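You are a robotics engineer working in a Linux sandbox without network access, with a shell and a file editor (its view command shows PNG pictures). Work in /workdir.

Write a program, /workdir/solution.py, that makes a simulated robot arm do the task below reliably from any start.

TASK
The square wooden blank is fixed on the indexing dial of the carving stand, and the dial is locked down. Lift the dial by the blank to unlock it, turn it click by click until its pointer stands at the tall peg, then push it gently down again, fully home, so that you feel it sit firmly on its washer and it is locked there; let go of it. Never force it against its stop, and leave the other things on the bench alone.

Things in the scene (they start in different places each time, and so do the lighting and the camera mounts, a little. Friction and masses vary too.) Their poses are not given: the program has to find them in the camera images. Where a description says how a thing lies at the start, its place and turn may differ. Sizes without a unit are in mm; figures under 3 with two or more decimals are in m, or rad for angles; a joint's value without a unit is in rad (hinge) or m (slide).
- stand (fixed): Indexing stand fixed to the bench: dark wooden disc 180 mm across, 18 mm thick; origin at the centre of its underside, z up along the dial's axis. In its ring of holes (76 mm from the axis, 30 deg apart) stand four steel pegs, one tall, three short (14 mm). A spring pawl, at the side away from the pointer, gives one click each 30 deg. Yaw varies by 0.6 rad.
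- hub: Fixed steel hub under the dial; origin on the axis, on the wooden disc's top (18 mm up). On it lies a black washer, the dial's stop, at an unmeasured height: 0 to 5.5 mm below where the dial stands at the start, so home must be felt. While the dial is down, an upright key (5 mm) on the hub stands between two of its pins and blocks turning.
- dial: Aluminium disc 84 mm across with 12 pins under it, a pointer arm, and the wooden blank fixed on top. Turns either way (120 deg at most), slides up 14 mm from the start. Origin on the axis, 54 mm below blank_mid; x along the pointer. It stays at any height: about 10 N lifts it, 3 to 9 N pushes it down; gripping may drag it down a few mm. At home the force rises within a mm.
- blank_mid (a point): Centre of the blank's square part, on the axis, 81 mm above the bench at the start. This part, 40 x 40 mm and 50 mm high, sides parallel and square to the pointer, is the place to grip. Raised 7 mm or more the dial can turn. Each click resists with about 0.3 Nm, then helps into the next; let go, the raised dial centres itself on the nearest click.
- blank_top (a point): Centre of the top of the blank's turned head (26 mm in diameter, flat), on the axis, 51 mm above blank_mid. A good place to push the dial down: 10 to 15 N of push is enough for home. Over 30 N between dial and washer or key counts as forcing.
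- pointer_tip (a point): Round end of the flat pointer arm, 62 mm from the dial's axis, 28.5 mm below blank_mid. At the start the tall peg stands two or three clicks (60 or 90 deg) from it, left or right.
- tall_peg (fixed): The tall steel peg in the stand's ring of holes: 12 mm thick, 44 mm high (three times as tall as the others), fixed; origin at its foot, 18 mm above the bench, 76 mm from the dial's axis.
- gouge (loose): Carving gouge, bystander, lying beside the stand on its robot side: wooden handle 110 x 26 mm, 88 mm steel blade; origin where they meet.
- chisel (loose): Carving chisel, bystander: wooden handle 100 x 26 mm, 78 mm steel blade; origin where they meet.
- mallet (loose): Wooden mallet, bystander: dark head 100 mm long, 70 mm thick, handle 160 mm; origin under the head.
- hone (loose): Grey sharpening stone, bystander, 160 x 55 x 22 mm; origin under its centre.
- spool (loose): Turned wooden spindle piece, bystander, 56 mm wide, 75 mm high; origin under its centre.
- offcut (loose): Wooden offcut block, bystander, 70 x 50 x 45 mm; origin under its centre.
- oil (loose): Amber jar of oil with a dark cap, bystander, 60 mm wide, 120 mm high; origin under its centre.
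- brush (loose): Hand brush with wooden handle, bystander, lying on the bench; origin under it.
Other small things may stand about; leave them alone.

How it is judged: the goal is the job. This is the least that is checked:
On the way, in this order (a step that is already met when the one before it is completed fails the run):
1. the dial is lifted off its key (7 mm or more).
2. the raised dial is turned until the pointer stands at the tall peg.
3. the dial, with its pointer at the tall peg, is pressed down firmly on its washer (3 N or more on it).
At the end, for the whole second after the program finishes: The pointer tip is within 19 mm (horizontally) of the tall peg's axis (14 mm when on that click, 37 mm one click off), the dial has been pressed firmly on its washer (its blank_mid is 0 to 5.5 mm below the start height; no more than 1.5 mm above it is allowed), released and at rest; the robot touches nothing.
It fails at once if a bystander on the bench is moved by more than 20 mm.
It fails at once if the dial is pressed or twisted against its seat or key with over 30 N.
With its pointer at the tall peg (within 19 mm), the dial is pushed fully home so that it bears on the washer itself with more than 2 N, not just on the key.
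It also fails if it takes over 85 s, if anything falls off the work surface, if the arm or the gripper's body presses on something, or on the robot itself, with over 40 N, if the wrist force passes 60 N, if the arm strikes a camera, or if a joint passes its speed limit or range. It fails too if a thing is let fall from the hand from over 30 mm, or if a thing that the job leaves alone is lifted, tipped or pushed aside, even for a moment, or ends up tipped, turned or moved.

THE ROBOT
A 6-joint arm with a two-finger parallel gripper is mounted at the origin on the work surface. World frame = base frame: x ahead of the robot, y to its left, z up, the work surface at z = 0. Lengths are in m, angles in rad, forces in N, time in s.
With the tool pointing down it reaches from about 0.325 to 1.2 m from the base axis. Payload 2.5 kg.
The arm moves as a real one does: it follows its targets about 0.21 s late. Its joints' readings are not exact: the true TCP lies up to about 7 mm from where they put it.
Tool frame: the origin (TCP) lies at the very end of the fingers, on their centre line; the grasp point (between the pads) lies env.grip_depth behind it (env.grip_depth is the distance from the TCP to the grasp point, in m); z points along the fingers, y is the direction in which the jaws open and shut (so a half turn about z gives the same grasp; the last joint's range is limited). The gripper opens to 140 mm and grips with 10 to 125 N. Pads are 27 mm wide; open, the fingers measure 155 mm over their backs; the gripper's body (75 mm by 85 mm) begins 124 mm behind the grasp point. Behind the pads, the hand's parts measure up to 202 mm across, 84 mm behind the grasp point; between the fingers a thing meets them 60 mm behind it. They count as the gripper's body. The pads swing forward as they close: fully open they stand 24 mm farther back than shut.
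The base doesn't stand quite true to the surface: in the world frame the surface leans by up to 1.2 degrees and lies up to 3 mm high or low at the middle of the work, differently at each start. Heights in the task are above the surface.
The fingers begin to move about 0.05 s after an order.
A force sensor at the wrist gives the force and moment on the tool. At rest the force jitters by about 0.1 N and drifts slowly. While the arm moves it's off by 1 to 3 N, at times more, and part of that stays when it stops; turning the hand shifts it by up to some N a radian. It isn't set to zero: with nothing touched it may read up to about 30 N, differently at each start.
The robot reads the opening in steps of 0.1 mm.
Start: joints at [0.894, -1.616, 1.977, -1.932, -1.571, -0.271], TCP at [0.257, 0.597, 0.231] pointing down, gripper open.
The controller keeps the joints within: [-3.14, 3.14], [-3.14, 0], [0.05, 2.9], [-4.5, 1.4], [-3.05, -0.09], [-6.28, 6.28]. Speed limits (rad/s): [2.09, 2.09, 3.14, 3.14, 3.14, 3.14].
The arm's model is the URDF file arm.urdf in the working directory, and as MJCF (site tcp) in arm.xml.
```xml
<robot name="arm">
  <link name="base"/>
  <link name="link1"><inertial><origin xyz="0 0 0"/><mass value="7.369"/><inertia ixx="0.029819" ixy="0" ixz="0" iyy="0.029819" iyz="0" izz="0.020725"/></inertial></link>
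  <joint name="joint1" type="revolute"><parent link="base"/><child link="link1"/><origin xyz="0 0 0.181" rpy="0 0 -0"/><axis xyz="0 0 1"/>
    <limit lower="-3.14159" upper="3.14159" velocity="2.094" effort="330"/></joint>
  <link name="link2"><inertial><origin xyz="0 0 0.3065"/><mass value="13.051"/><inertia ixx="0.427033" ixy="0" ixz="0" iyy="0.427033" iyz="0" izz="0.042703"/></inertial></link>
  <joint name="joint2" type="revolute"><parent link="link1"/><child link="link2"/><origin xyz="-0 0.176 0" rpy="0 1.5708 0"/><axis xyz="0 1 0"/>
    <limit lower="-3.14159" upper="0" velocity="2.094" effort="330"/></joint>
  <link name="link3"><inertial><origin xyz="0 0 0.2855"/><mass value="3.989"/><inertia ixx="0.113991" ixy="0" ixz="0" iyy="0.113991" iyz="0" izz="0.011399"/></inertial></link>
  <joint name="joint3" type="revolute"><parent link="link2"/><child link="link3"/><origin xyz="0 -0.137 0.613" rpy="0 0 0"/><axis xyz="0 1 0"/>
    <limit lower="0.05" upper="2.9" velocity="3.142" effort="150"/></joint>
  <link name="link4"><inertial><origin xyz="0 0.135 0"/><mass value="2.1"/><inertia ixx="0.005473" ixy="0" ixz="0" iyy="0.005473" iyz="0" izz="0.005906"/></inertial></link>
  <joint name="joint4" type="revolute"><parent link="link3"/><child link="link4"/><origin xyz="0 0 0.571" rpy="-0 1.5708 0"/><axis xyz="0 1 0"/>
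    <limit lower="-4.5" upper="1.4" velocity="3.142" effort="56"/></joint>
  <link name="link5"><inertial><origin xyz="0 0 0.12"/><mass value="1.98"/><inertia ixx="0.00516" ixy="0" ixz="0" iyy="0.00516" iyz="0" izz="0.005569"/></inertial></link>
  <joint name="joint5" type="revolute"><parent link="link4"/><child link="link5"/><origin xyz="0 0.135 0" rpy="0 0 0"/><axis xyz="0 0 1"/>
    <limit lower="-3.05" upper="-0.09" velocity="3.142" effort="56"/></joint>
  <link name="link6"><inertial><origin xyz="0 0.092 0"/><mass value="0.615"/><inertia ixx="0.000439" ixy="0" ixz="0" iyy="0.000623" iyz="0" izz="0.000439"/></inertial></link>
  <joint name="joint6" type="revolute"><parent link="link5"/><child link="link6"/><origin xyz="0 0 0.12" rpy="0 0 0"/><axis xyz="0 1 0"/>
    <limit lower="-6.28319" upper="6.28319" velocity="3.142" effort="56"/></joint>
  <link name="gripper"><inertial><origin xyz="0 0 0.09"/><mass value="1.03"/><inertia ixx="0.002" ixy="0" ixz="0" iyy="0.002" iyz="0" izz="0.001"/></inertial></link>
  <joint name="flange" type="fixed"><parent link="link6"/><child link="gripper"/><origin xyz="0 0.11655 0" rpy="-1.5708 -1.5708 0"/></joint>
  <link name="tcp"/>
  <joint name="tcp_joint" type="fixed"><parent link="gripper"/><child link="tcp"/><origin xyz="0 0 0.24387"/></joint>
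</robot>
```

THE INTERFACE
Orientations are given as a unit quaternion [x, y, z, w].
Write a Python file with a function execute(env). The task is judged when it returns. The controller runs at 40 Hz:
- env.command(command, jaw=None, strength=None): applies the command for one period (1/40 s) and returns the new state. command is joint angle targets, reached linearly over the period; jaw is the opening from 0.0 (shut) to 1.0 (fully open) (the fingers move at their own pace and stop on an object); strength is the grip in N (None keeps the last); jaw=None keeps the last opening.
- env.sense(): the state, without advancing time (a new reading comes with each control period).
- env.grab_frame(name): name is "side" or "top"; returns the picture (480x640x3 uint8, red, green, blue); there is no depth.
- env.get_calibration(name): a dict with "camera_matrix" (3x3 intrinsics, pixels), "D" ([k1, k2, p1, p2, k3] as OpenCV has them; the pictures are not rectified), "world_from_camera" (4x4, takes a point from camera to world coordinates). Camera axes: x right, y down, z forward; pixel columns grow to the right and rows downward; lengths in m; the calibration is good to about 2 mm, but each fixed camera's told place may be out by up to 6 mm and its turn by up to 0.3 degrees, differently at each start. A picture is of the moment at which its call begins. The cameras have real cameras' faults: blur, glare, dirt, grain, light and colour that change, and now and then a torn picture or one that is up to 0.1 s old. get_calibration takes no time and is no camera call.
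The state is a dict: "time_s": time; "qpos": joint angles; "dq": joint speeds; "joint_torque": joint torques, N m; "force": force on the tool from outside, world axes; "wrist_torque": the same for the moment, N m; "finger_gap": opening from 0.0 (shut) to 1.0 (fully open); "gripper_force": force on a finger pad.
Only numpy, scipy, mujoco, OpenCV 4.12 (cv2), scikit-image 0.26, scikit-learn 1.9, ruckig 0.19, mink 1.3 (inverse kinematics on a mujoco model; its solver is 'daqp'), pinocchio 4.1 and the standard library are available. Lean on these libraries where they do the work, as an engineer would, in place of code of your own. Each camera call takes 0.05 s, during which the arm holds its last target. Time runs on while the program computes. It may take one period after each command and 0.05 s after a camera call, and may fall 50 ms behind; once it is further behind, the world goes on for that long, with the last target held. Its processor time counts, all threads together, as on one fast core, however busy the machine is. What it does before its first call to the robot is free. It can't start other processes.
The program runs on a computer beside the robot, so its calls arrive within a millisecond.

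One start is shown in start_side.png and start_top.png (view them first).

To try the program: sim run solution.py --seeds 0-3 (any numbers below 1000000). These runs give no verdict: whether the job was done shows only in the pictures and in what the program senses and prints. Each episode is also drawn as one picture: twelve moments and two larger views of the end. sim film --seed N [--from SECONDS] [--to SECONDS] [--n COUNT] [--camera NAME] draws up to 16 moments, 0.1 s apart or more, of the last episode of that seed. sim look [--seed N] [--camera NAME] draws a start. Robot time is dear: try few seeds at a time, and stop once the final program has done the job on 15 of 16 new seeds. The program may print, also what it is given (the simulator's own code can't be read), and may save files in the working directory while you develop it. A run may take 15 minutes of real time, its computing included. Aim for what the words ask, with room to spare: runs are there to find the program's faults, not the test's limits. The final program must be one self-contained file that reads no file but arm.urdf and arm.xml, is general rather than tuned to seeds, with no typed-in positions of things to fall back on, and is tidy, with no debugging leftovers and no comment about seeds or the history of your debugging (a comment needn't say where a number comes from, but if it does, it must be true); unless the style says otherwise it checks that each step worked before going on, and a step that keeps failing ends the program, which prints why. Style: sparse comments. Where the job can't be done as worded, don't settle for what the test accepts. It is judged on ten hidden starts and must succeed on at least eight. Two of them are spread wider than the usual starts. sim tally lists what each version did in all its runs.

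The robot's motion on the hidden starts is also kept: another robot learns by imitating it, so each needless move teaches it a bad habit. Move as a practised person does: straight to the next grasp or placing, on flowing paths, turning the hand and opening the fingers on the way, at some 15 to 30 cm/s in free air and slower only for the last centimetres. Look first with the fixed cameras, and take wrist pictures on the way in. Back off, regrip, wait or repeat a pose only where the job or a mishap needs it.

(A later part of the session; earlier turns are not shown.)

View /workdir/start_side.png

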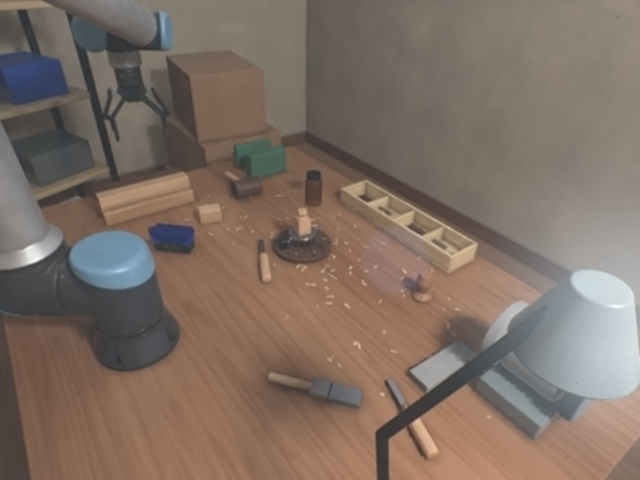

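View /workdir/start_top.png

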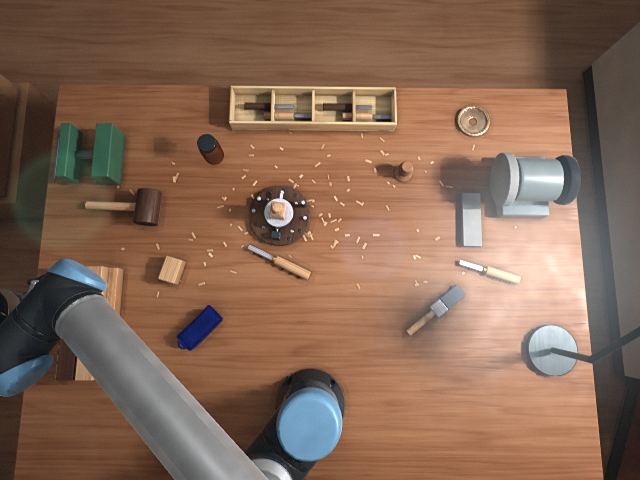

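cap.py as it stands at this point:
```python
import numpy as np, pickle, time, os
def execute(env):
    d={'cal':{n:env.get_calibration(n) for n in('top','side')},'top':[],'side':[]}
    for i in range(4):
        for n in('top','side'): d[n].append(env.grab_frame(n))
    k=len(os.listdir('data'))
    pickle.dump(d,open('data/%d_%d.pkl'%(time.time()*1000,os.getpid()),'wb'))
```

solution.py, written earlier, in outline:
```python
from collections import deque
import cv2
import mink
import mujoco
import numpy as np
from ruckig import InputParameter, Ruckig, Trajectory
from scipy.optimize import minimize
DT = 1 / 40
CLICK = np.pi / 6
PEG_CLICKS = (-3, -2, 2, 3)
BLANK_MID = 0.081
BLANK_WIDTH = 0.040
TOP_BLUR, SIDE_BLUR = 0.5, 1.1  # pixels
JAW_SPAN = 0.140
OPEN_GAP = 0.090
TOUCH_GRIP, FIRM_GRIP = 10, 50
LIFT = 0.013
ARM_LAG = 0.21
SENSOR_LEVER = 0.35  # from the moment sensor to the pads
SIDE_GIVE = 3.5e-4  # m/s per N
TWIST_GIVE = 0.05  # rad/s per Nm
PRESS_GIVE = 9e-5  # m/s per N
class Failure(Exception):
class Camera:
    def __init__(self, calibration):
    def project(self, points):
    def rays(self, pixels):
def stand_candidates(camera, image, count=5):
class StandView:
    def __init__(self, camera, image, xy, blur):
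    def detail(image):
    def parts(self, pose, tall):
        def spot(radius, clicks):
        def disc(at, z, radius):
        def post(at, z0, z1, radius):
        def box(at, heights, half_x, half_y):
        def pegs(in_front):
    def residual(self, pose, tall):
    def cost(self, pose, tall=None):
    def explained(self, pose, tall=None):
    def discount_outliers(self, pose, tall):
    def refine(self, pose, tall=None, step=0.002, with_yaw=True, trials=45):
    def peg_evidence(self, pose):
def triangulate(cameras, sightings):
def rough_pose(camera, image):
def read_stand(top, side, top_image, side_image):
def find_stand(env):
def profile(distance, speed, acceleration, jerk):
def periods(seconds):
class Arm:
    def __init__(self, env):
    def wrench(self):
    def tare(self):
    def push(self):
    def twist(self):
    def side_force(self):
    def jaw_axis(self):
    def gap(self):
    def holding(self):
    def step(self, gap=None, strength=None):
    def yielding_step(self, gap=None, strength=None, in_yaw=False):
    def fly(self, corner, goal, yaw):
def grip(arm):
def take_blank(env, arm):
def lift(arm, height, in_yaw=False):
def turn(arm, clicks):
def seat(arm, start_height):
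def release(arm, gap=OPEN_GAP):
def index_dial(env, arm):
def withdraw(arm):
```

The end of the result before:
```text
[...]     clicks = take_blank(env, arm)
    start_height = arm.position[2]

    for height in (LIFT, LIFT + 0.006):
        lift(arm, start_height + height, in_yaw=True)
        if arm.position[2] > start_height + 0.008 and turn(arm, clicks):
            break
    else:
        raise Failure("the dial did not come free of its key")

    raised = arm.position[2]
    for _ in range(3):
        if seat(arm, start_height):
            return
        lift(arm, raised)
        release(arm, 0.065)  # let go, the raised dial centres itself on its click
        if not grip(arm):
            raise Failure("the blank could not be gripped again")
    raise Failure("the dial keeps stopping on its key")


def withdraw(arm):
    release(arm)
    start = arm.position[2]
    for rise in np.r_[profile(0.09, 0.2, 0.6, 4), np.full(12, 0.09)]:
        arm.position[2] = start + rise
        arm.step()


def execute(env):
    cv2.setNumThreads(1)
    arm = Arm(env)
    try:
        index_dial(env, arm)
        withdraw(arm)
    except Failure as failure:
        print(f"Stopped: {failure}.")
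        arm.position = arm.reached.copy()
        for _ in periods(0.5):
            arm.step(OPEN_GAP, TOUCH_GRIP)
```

```bash
cd /workdir; sim run solution.py --seeds 2000-2007 | grep -v -E 'printed:|drawn' | sed 's/(forces smoothed.*limit)//'
```

```text
seed 2000: ran (18.01 s, 0.71 s of it while the program computed)
  peaks : {'wrist_N': 13.55, 'joint_speed': 0.26}
    Home 2.2 mm below the grip height, pressed with 12 N against 5 N of sliding friction.
seed 2001: ran (18.89 s, 0.69 s of it while the program computed)
  peaks : {'wrist_N': 14.58, 'joint_speed': 0.32}
    Home 1.4 mm below the grip height, pressed with 12 N against 5 N of sliding friction.
seed 2002: ran (18.52 s, 0.72 s of it while the program computed)
  peaks : {'wrist_N': 13.94, 'joint_speed': 0.26}
    Home 3.0 mm below the grip height, pressed with 12 N against 4 N of sliding friction.
seed 2003: ran (17.79 s, 0.64 s of it while the program computed)
  peaks : {'wrist_N': 13.35, 'joint_speed': 0.23}
    Home 0.5 mm below the grip height, pressed with 12 N against 4 N of sliding friction.
seed 2004: ran (18.72 s, 0.79 s of it while the program computed)
  peaks : {'wrist_N': 13.32, 'joint_speed': 0.27}
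    Home 3.3 mm below the grip height, pressed with 12 N against 4 N of sliding friction.
seed 2005: ran (18.19 s, 0.74 s of it while the program computed)
  peaks : {'wrist_N': 14.27, 'joint_speed': 0.29}
    Home 2.1 mm below the grip height, pressed with 12 N against 4 N of sliding friction.
seed 2006: ran (18.52 s, 0.67 s of it while the program computed)
  peaks : {'wrist_N': 14.69, 'joint_speed': 0.27}
    Home 3.7 mm below the grip height, pressed with 12 N against 5 N of sliding friction.
seed 2007: ran (17.71 s, 0.76 s of it while the program computed)
  peaks : {'wrist_N': 13.16, 'joint_speed': 0.28}
    Home 0.8 mm below the grip height, pressed with 12 N against 4 N of sliding friction.
8 run
```

```bash
cd /workdir; sim run solution.py --seeds 2008-2015 | grep -v -E 'printed:' | sed 's/(forces smoothed.*limit)//'; ls pics | tail -30; sim tally
```

```text
seed 2008: ran (17.64 s, 0.79 s of it while the program computed)
  peaks : {'wrist_N': 14.72, 'joint_speed': 0.27}
    Home 2.4 mm below the grip height, pressed with 12 N against 5 N of sliding friction.
seed 2009: ran (19.69 s, 0.62 s of it while the program computed)
  peaks : {'wrist_N': 15.41, 'joint_speed': 0.32}
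    Home 5.0 mm below the grip height, pressed with 12 N against 5 N of sliding friction.
seed 2010: ran (18.07 s, 0.65 s of it while the program computed)
  peaks : {'wrist_N': 14.63, 'joint_speed': 0.28}
    Home 2.9 mm below the grip height, pressed with 12 N against 4 N of sliding friction.
seed 2011: ran (19.68 s, 0.68 s of it while the program computed)
  peaks : {'wrist_N': 14.46, 'joint_speed': 0.33}
    Home 2.7 mm below the grip height, pressed with 12 N against 4 N of sliding friction.
seed 2012: ran (19.86 s, 0.63 s of it while the program computed)
  peaks : {'wrist_N': 13.22, 'joint_speed': 0.3}
    Home 5.1 mm below the grip height, pressed with 12 N against 5 N of sliding friction.
seed 2013: ran (19.1 s, 0.65 s of it while the program computed)
  peaks : {'wrist_N': 14.2, 'joint_speed': 0.27}
    Home 5.8 mm below the grip height, pressed with 12 N against 5 N of sliding friction.
seed 2014: ran (17.73 s, 0.66 s of it while the program computed)
  peaks : {'wrist_N': 12.34, 'joint_speed': 0.24}
    Home 1.3 mm below the grip height, pressed with 11 N against 4 N of sliding friction.
seed 2015: ran (18.31 s, 0.76 s of it while the program computed)
  peaks : {'wrist_N': 13.89, 'joint_speed': 0.28}
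    Home 2.2 mm below the grip height, pressed with 12 N against 4 N of sliding friction.
seed 2008 drawn, picture: /workdir/pics/film_92_2008.png
seed 2009 drawn, picture: /workdir/pics/film_92_2009.png
seed 2010 drawn, picture: /workdir/pics/film_92_2010.png
seed 2011 drawn, picture: /workdir/pics/film_92_2011.png
seed 2012 drawn, picture: /workdir/pics/film_92_2012.png
seed 2013 drawn, picture: /workdir/pics/film_92_2013.png
seed 2014 drawn, picture: /workdir/pics/film_92_2014.png
seed 2015 drawn, picture: /workdir/pics/film_92_2015.png
8 run
film_26_3.png
film_26_4.png
film_29_5.png
film_29_6.png
film_29_7.png
film_33_6.png
film_33_7.png
film_33_8.png
film_33_9.png
film_74_10.png
film_75_11.png
film_76_11.png
film_84_2000.png
film_84_2001.png
film_84_2002.png
film_84_2003.png
film_84_2004.png
film_84_2005.png
film_84_2006.png
film_84_2007.png
film_92_2008.png
film_92_2009.png
film_92_2010.png
film_92_2011.png
film_92_2012.png
film_92_2013.png
film_92_2014.png
film_92_2015.png
version 1, cap.py: 1 runs, on seeds 0; peak wrist force 0 N, highest fall 0 mm, largest shift of a thing to be left alone 0 mm
version 2, cap.py: 63 runs, on seeds 1-23,100-139; peak wrist force 0 N, highest fall 0 mm, largest shift of a thing to be left alone 0 mm
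version 3, t.py: 2 runs, on seeds 3-4; peak wrist force 24 N, highest fall 0 mm, largest shift of a thing to be left alone 0 mm
version 4, t.py: 3 runs, on seeds 5-7; peak wrist force 13 N, highest fall 0 mm, largest shift of a thing to be left alone 0 mm
version 5, t.py: 4 runs, on seeds 6-9; peak wrist force 16 N, highest fall 0 mm, largest shift of a thing to be left alone 0 mm
version 6, f1.py: 1 runs, on seeds 10; peak wrist force 21 N, highest fall 0 mm, largest shift of a thing to be left alone 0 mm
version 7, f2.py: 1 runs, on seeds 11; peak wrist force 24 N, highest fall 0 mm, largest shift of a thing to be left alone 0 mm
version 8, f3.py: 1 runs, on seeds 11; peak wrist force 18 N, highest fall 0 mm, largest shift of a thing to be left alone 0 mm
version 9, solution.py as it stands: 16 runs, on seeds 2000-2015; peak wrist force 15 N, highest fall 0 mm, largest shift of a thing to be left alone 0 mm
```

```bash
cd /workdir; for s in $(seq 2000 2015); do sim run cap.py --seeds $s >/dev/null; mv $(ls data/*.pkl | tail -1) logs/s$s.pkl; done
cat > chk.py <<'E'
import pickle,glob
from solution import *
O=[]
for s in range(2000,2016):
    d=pickle.load(open(f'logs/s{s}.pkl','rb'));C={n:Camera(d['cal'][n]) for n in('top','side')};I={n:np.median(d[n],0).astype('f4') for n in C}
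    p,y,k=read_stand(C['top'],C['side'],I['top'],I['side']);t=[]
    def fin(c):
        lo,hi=np.percentile(c,[.2,99.8]);return cv2.resize((np.clip((c-lo)/(hi-lo),0,1)**.7*255).astype('u1'),(320,320),interpolation=cv2.INTER_CUBIC)
    for n in C:
        u=np.round(C[n].project(np.r_[p[:2],.04]))+.5;c=fin(cv2.getRectSubPix(I[n],(80,80),tuple(u))[...,::-1])
        if n=='top':
            a=y+k*CLICK;v=(C[n].project(np.r_[p[:2]+.1*np.array([np.cos(a),np.sin(a)]),.04])-u)*4+160;cv2.circle(c,tuple(np.int32(v).tolist()),5,(0,255,0),-1);cv2.putText(c,f'{s} {k}',(3,315),0,.6,(255,0,0),2)
        t.append(c)
    f=cv2.imread(glob.glob(f'pics/film_*_{s}.png')[0])[675:,600:];t.append(fin(cv2.getRectSubPix(f,(75,75),tuple(u*600/640)).astype('f4')));O.append(np.hstack(t))
for a in(0,8):cv2.imwrite(f'k{a}.png',np.vstack([np.hstack(O[i:i+2]) for i in range(a,a+8,2)]))
E
python chk.py
```

View /workdir/k0.png

View /workdir/k8.png

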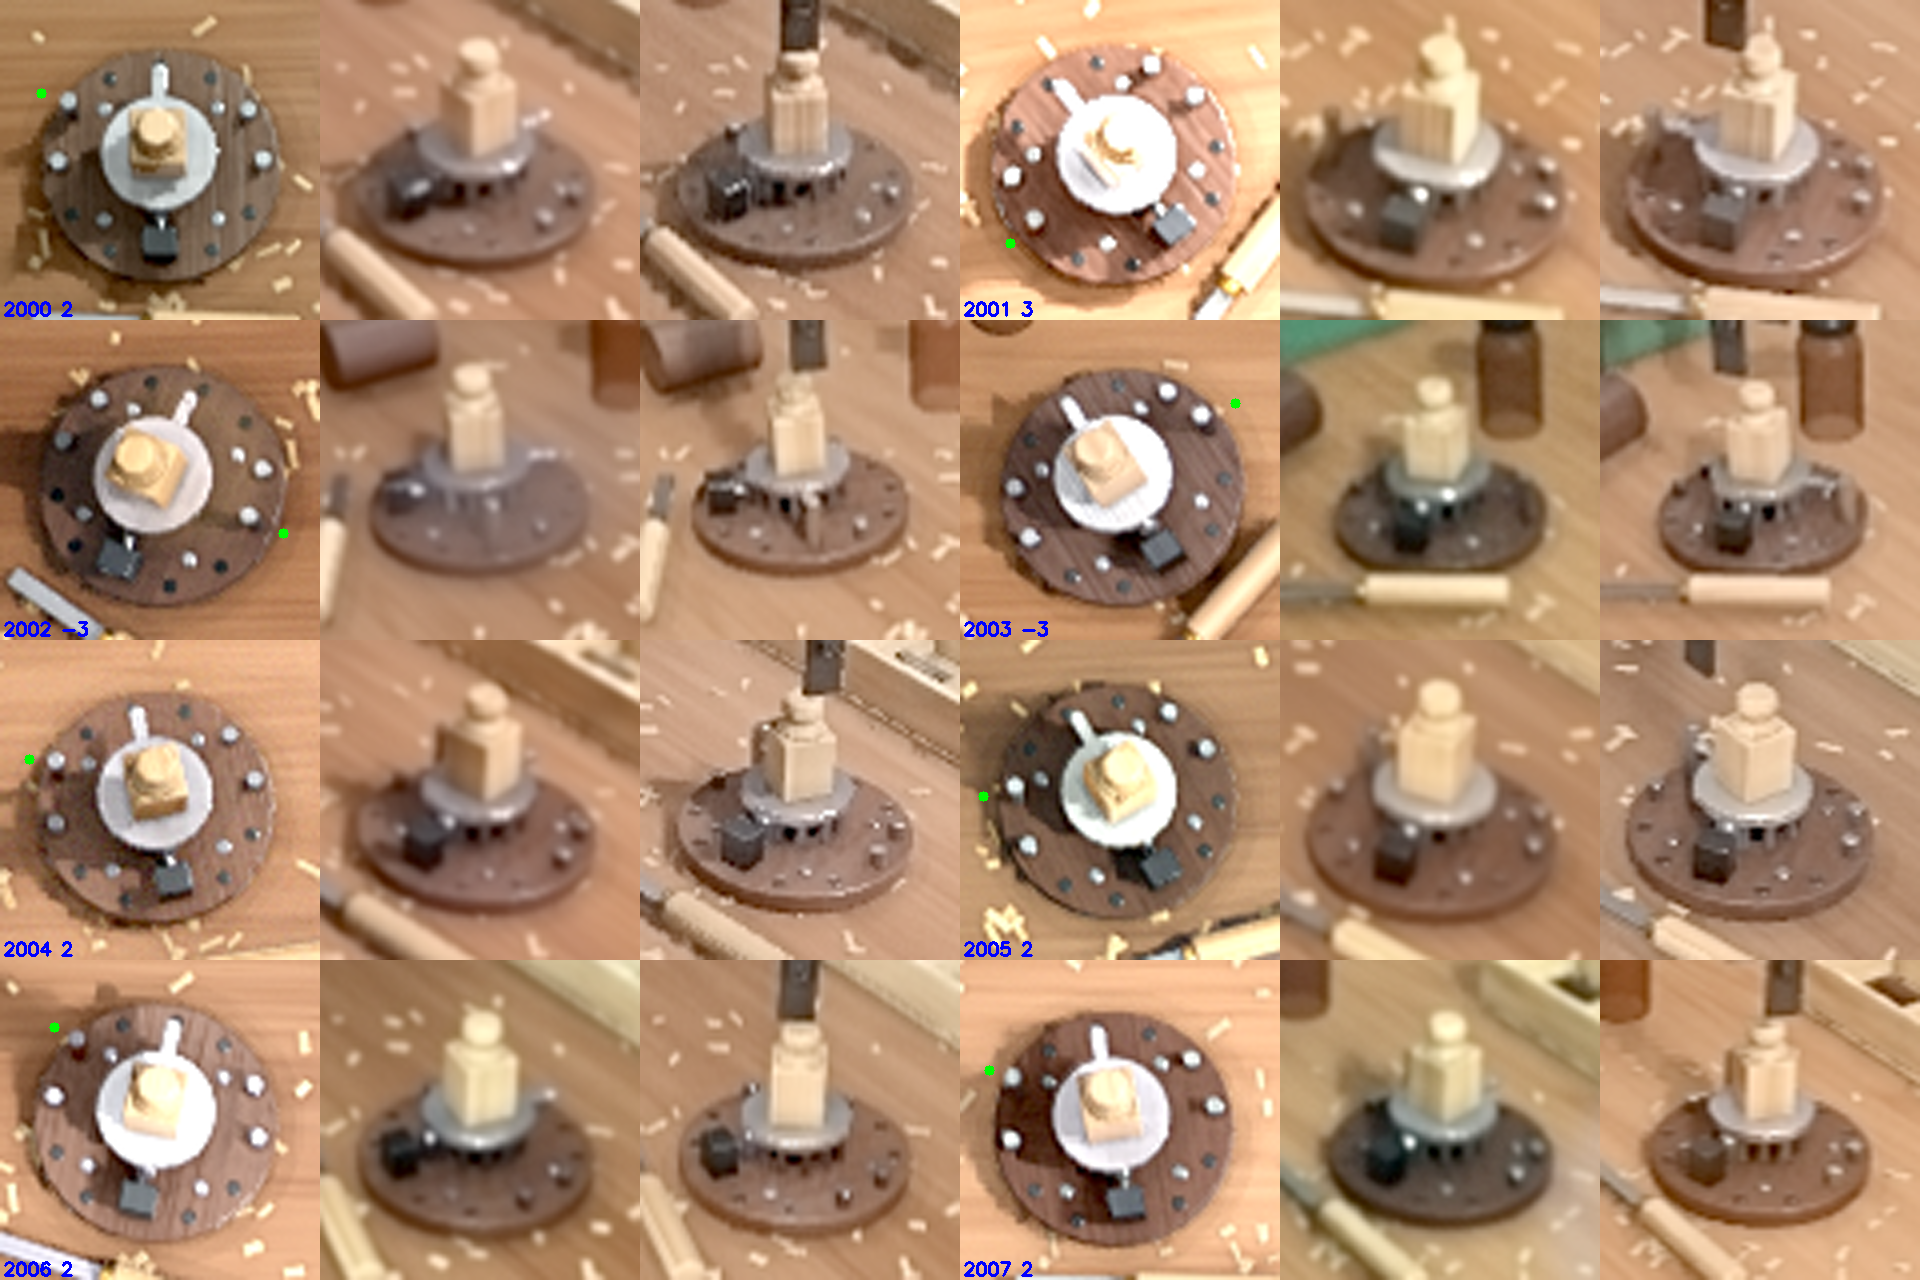

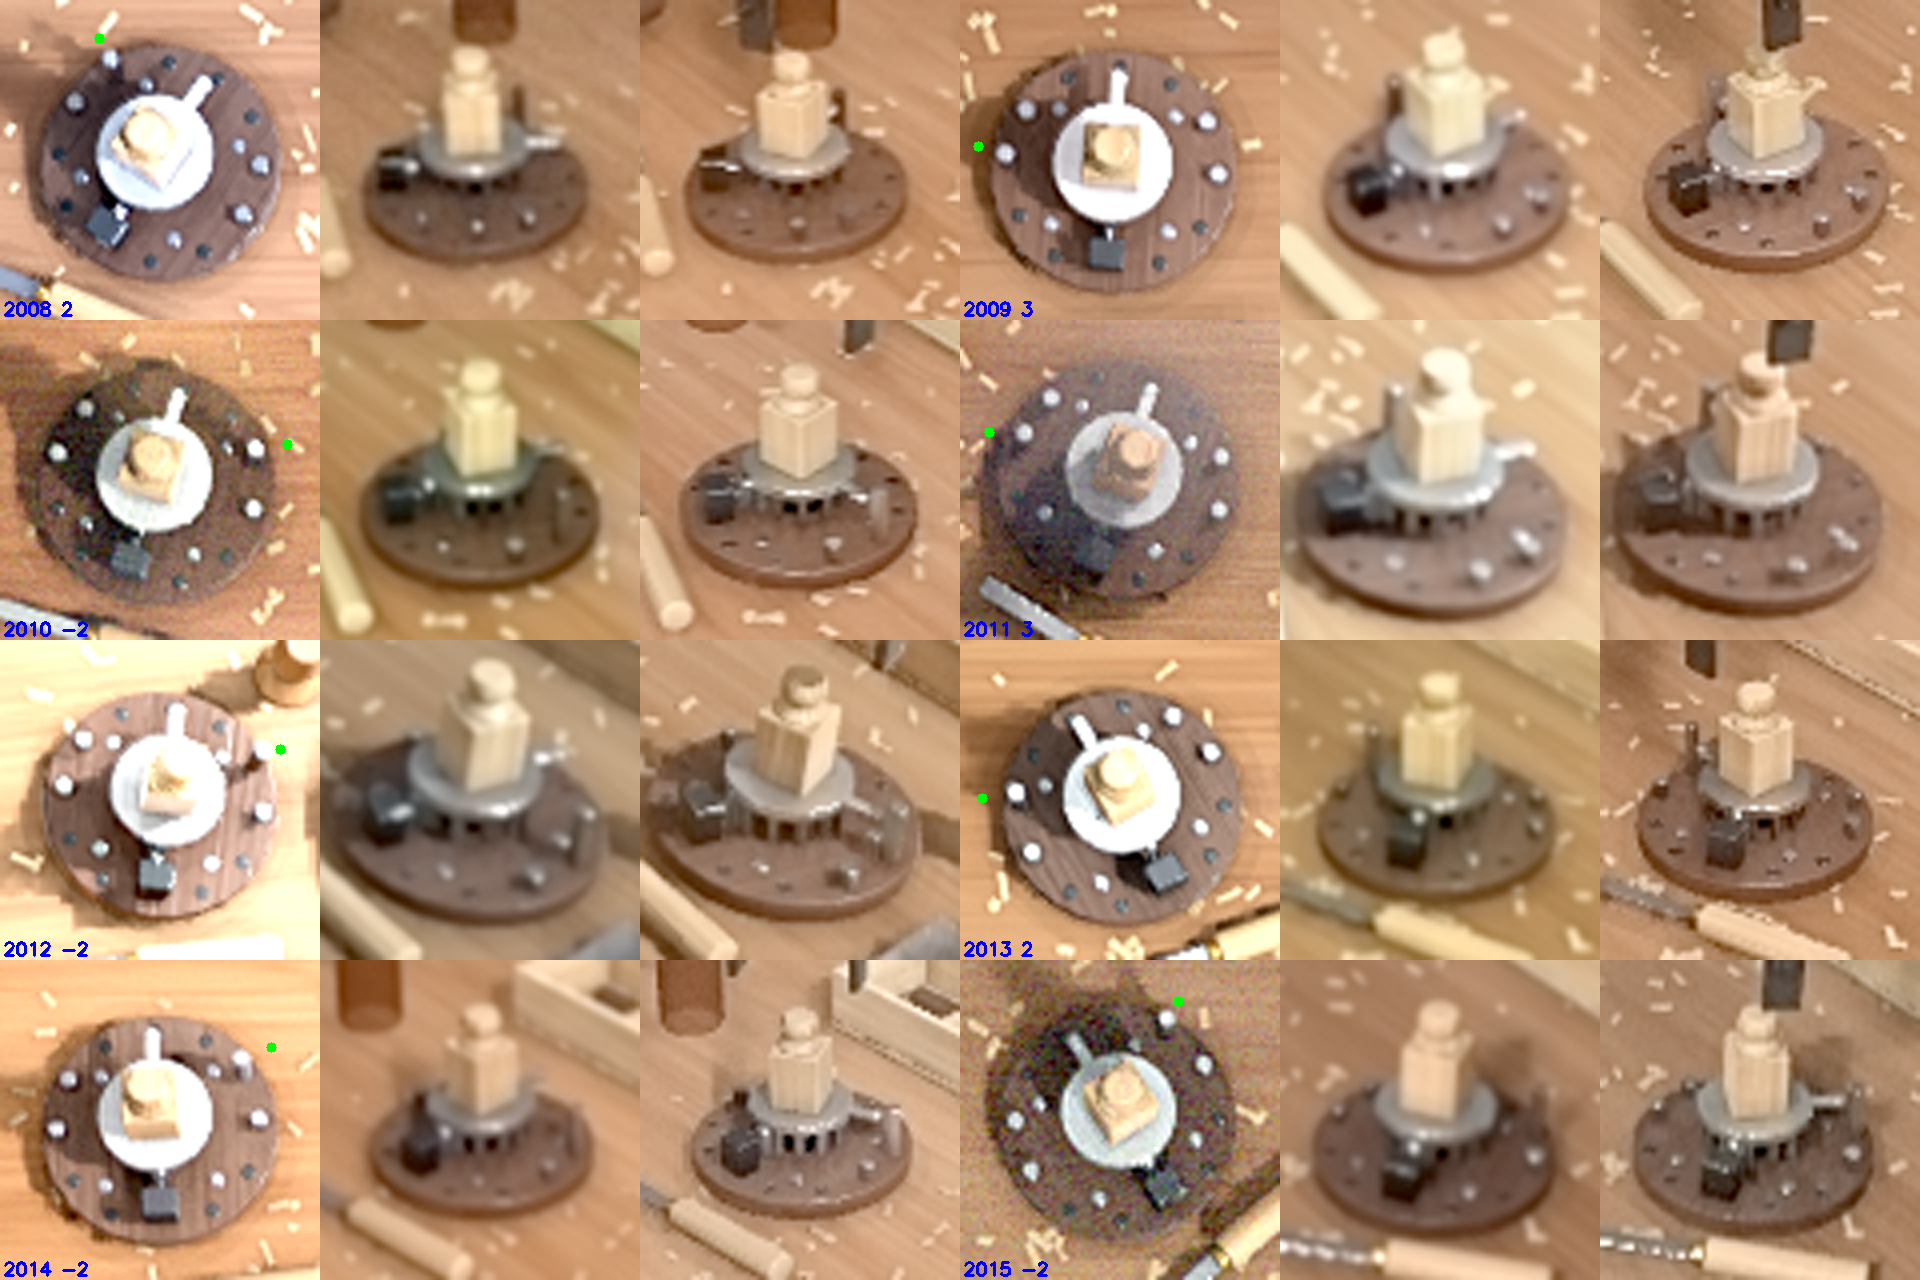

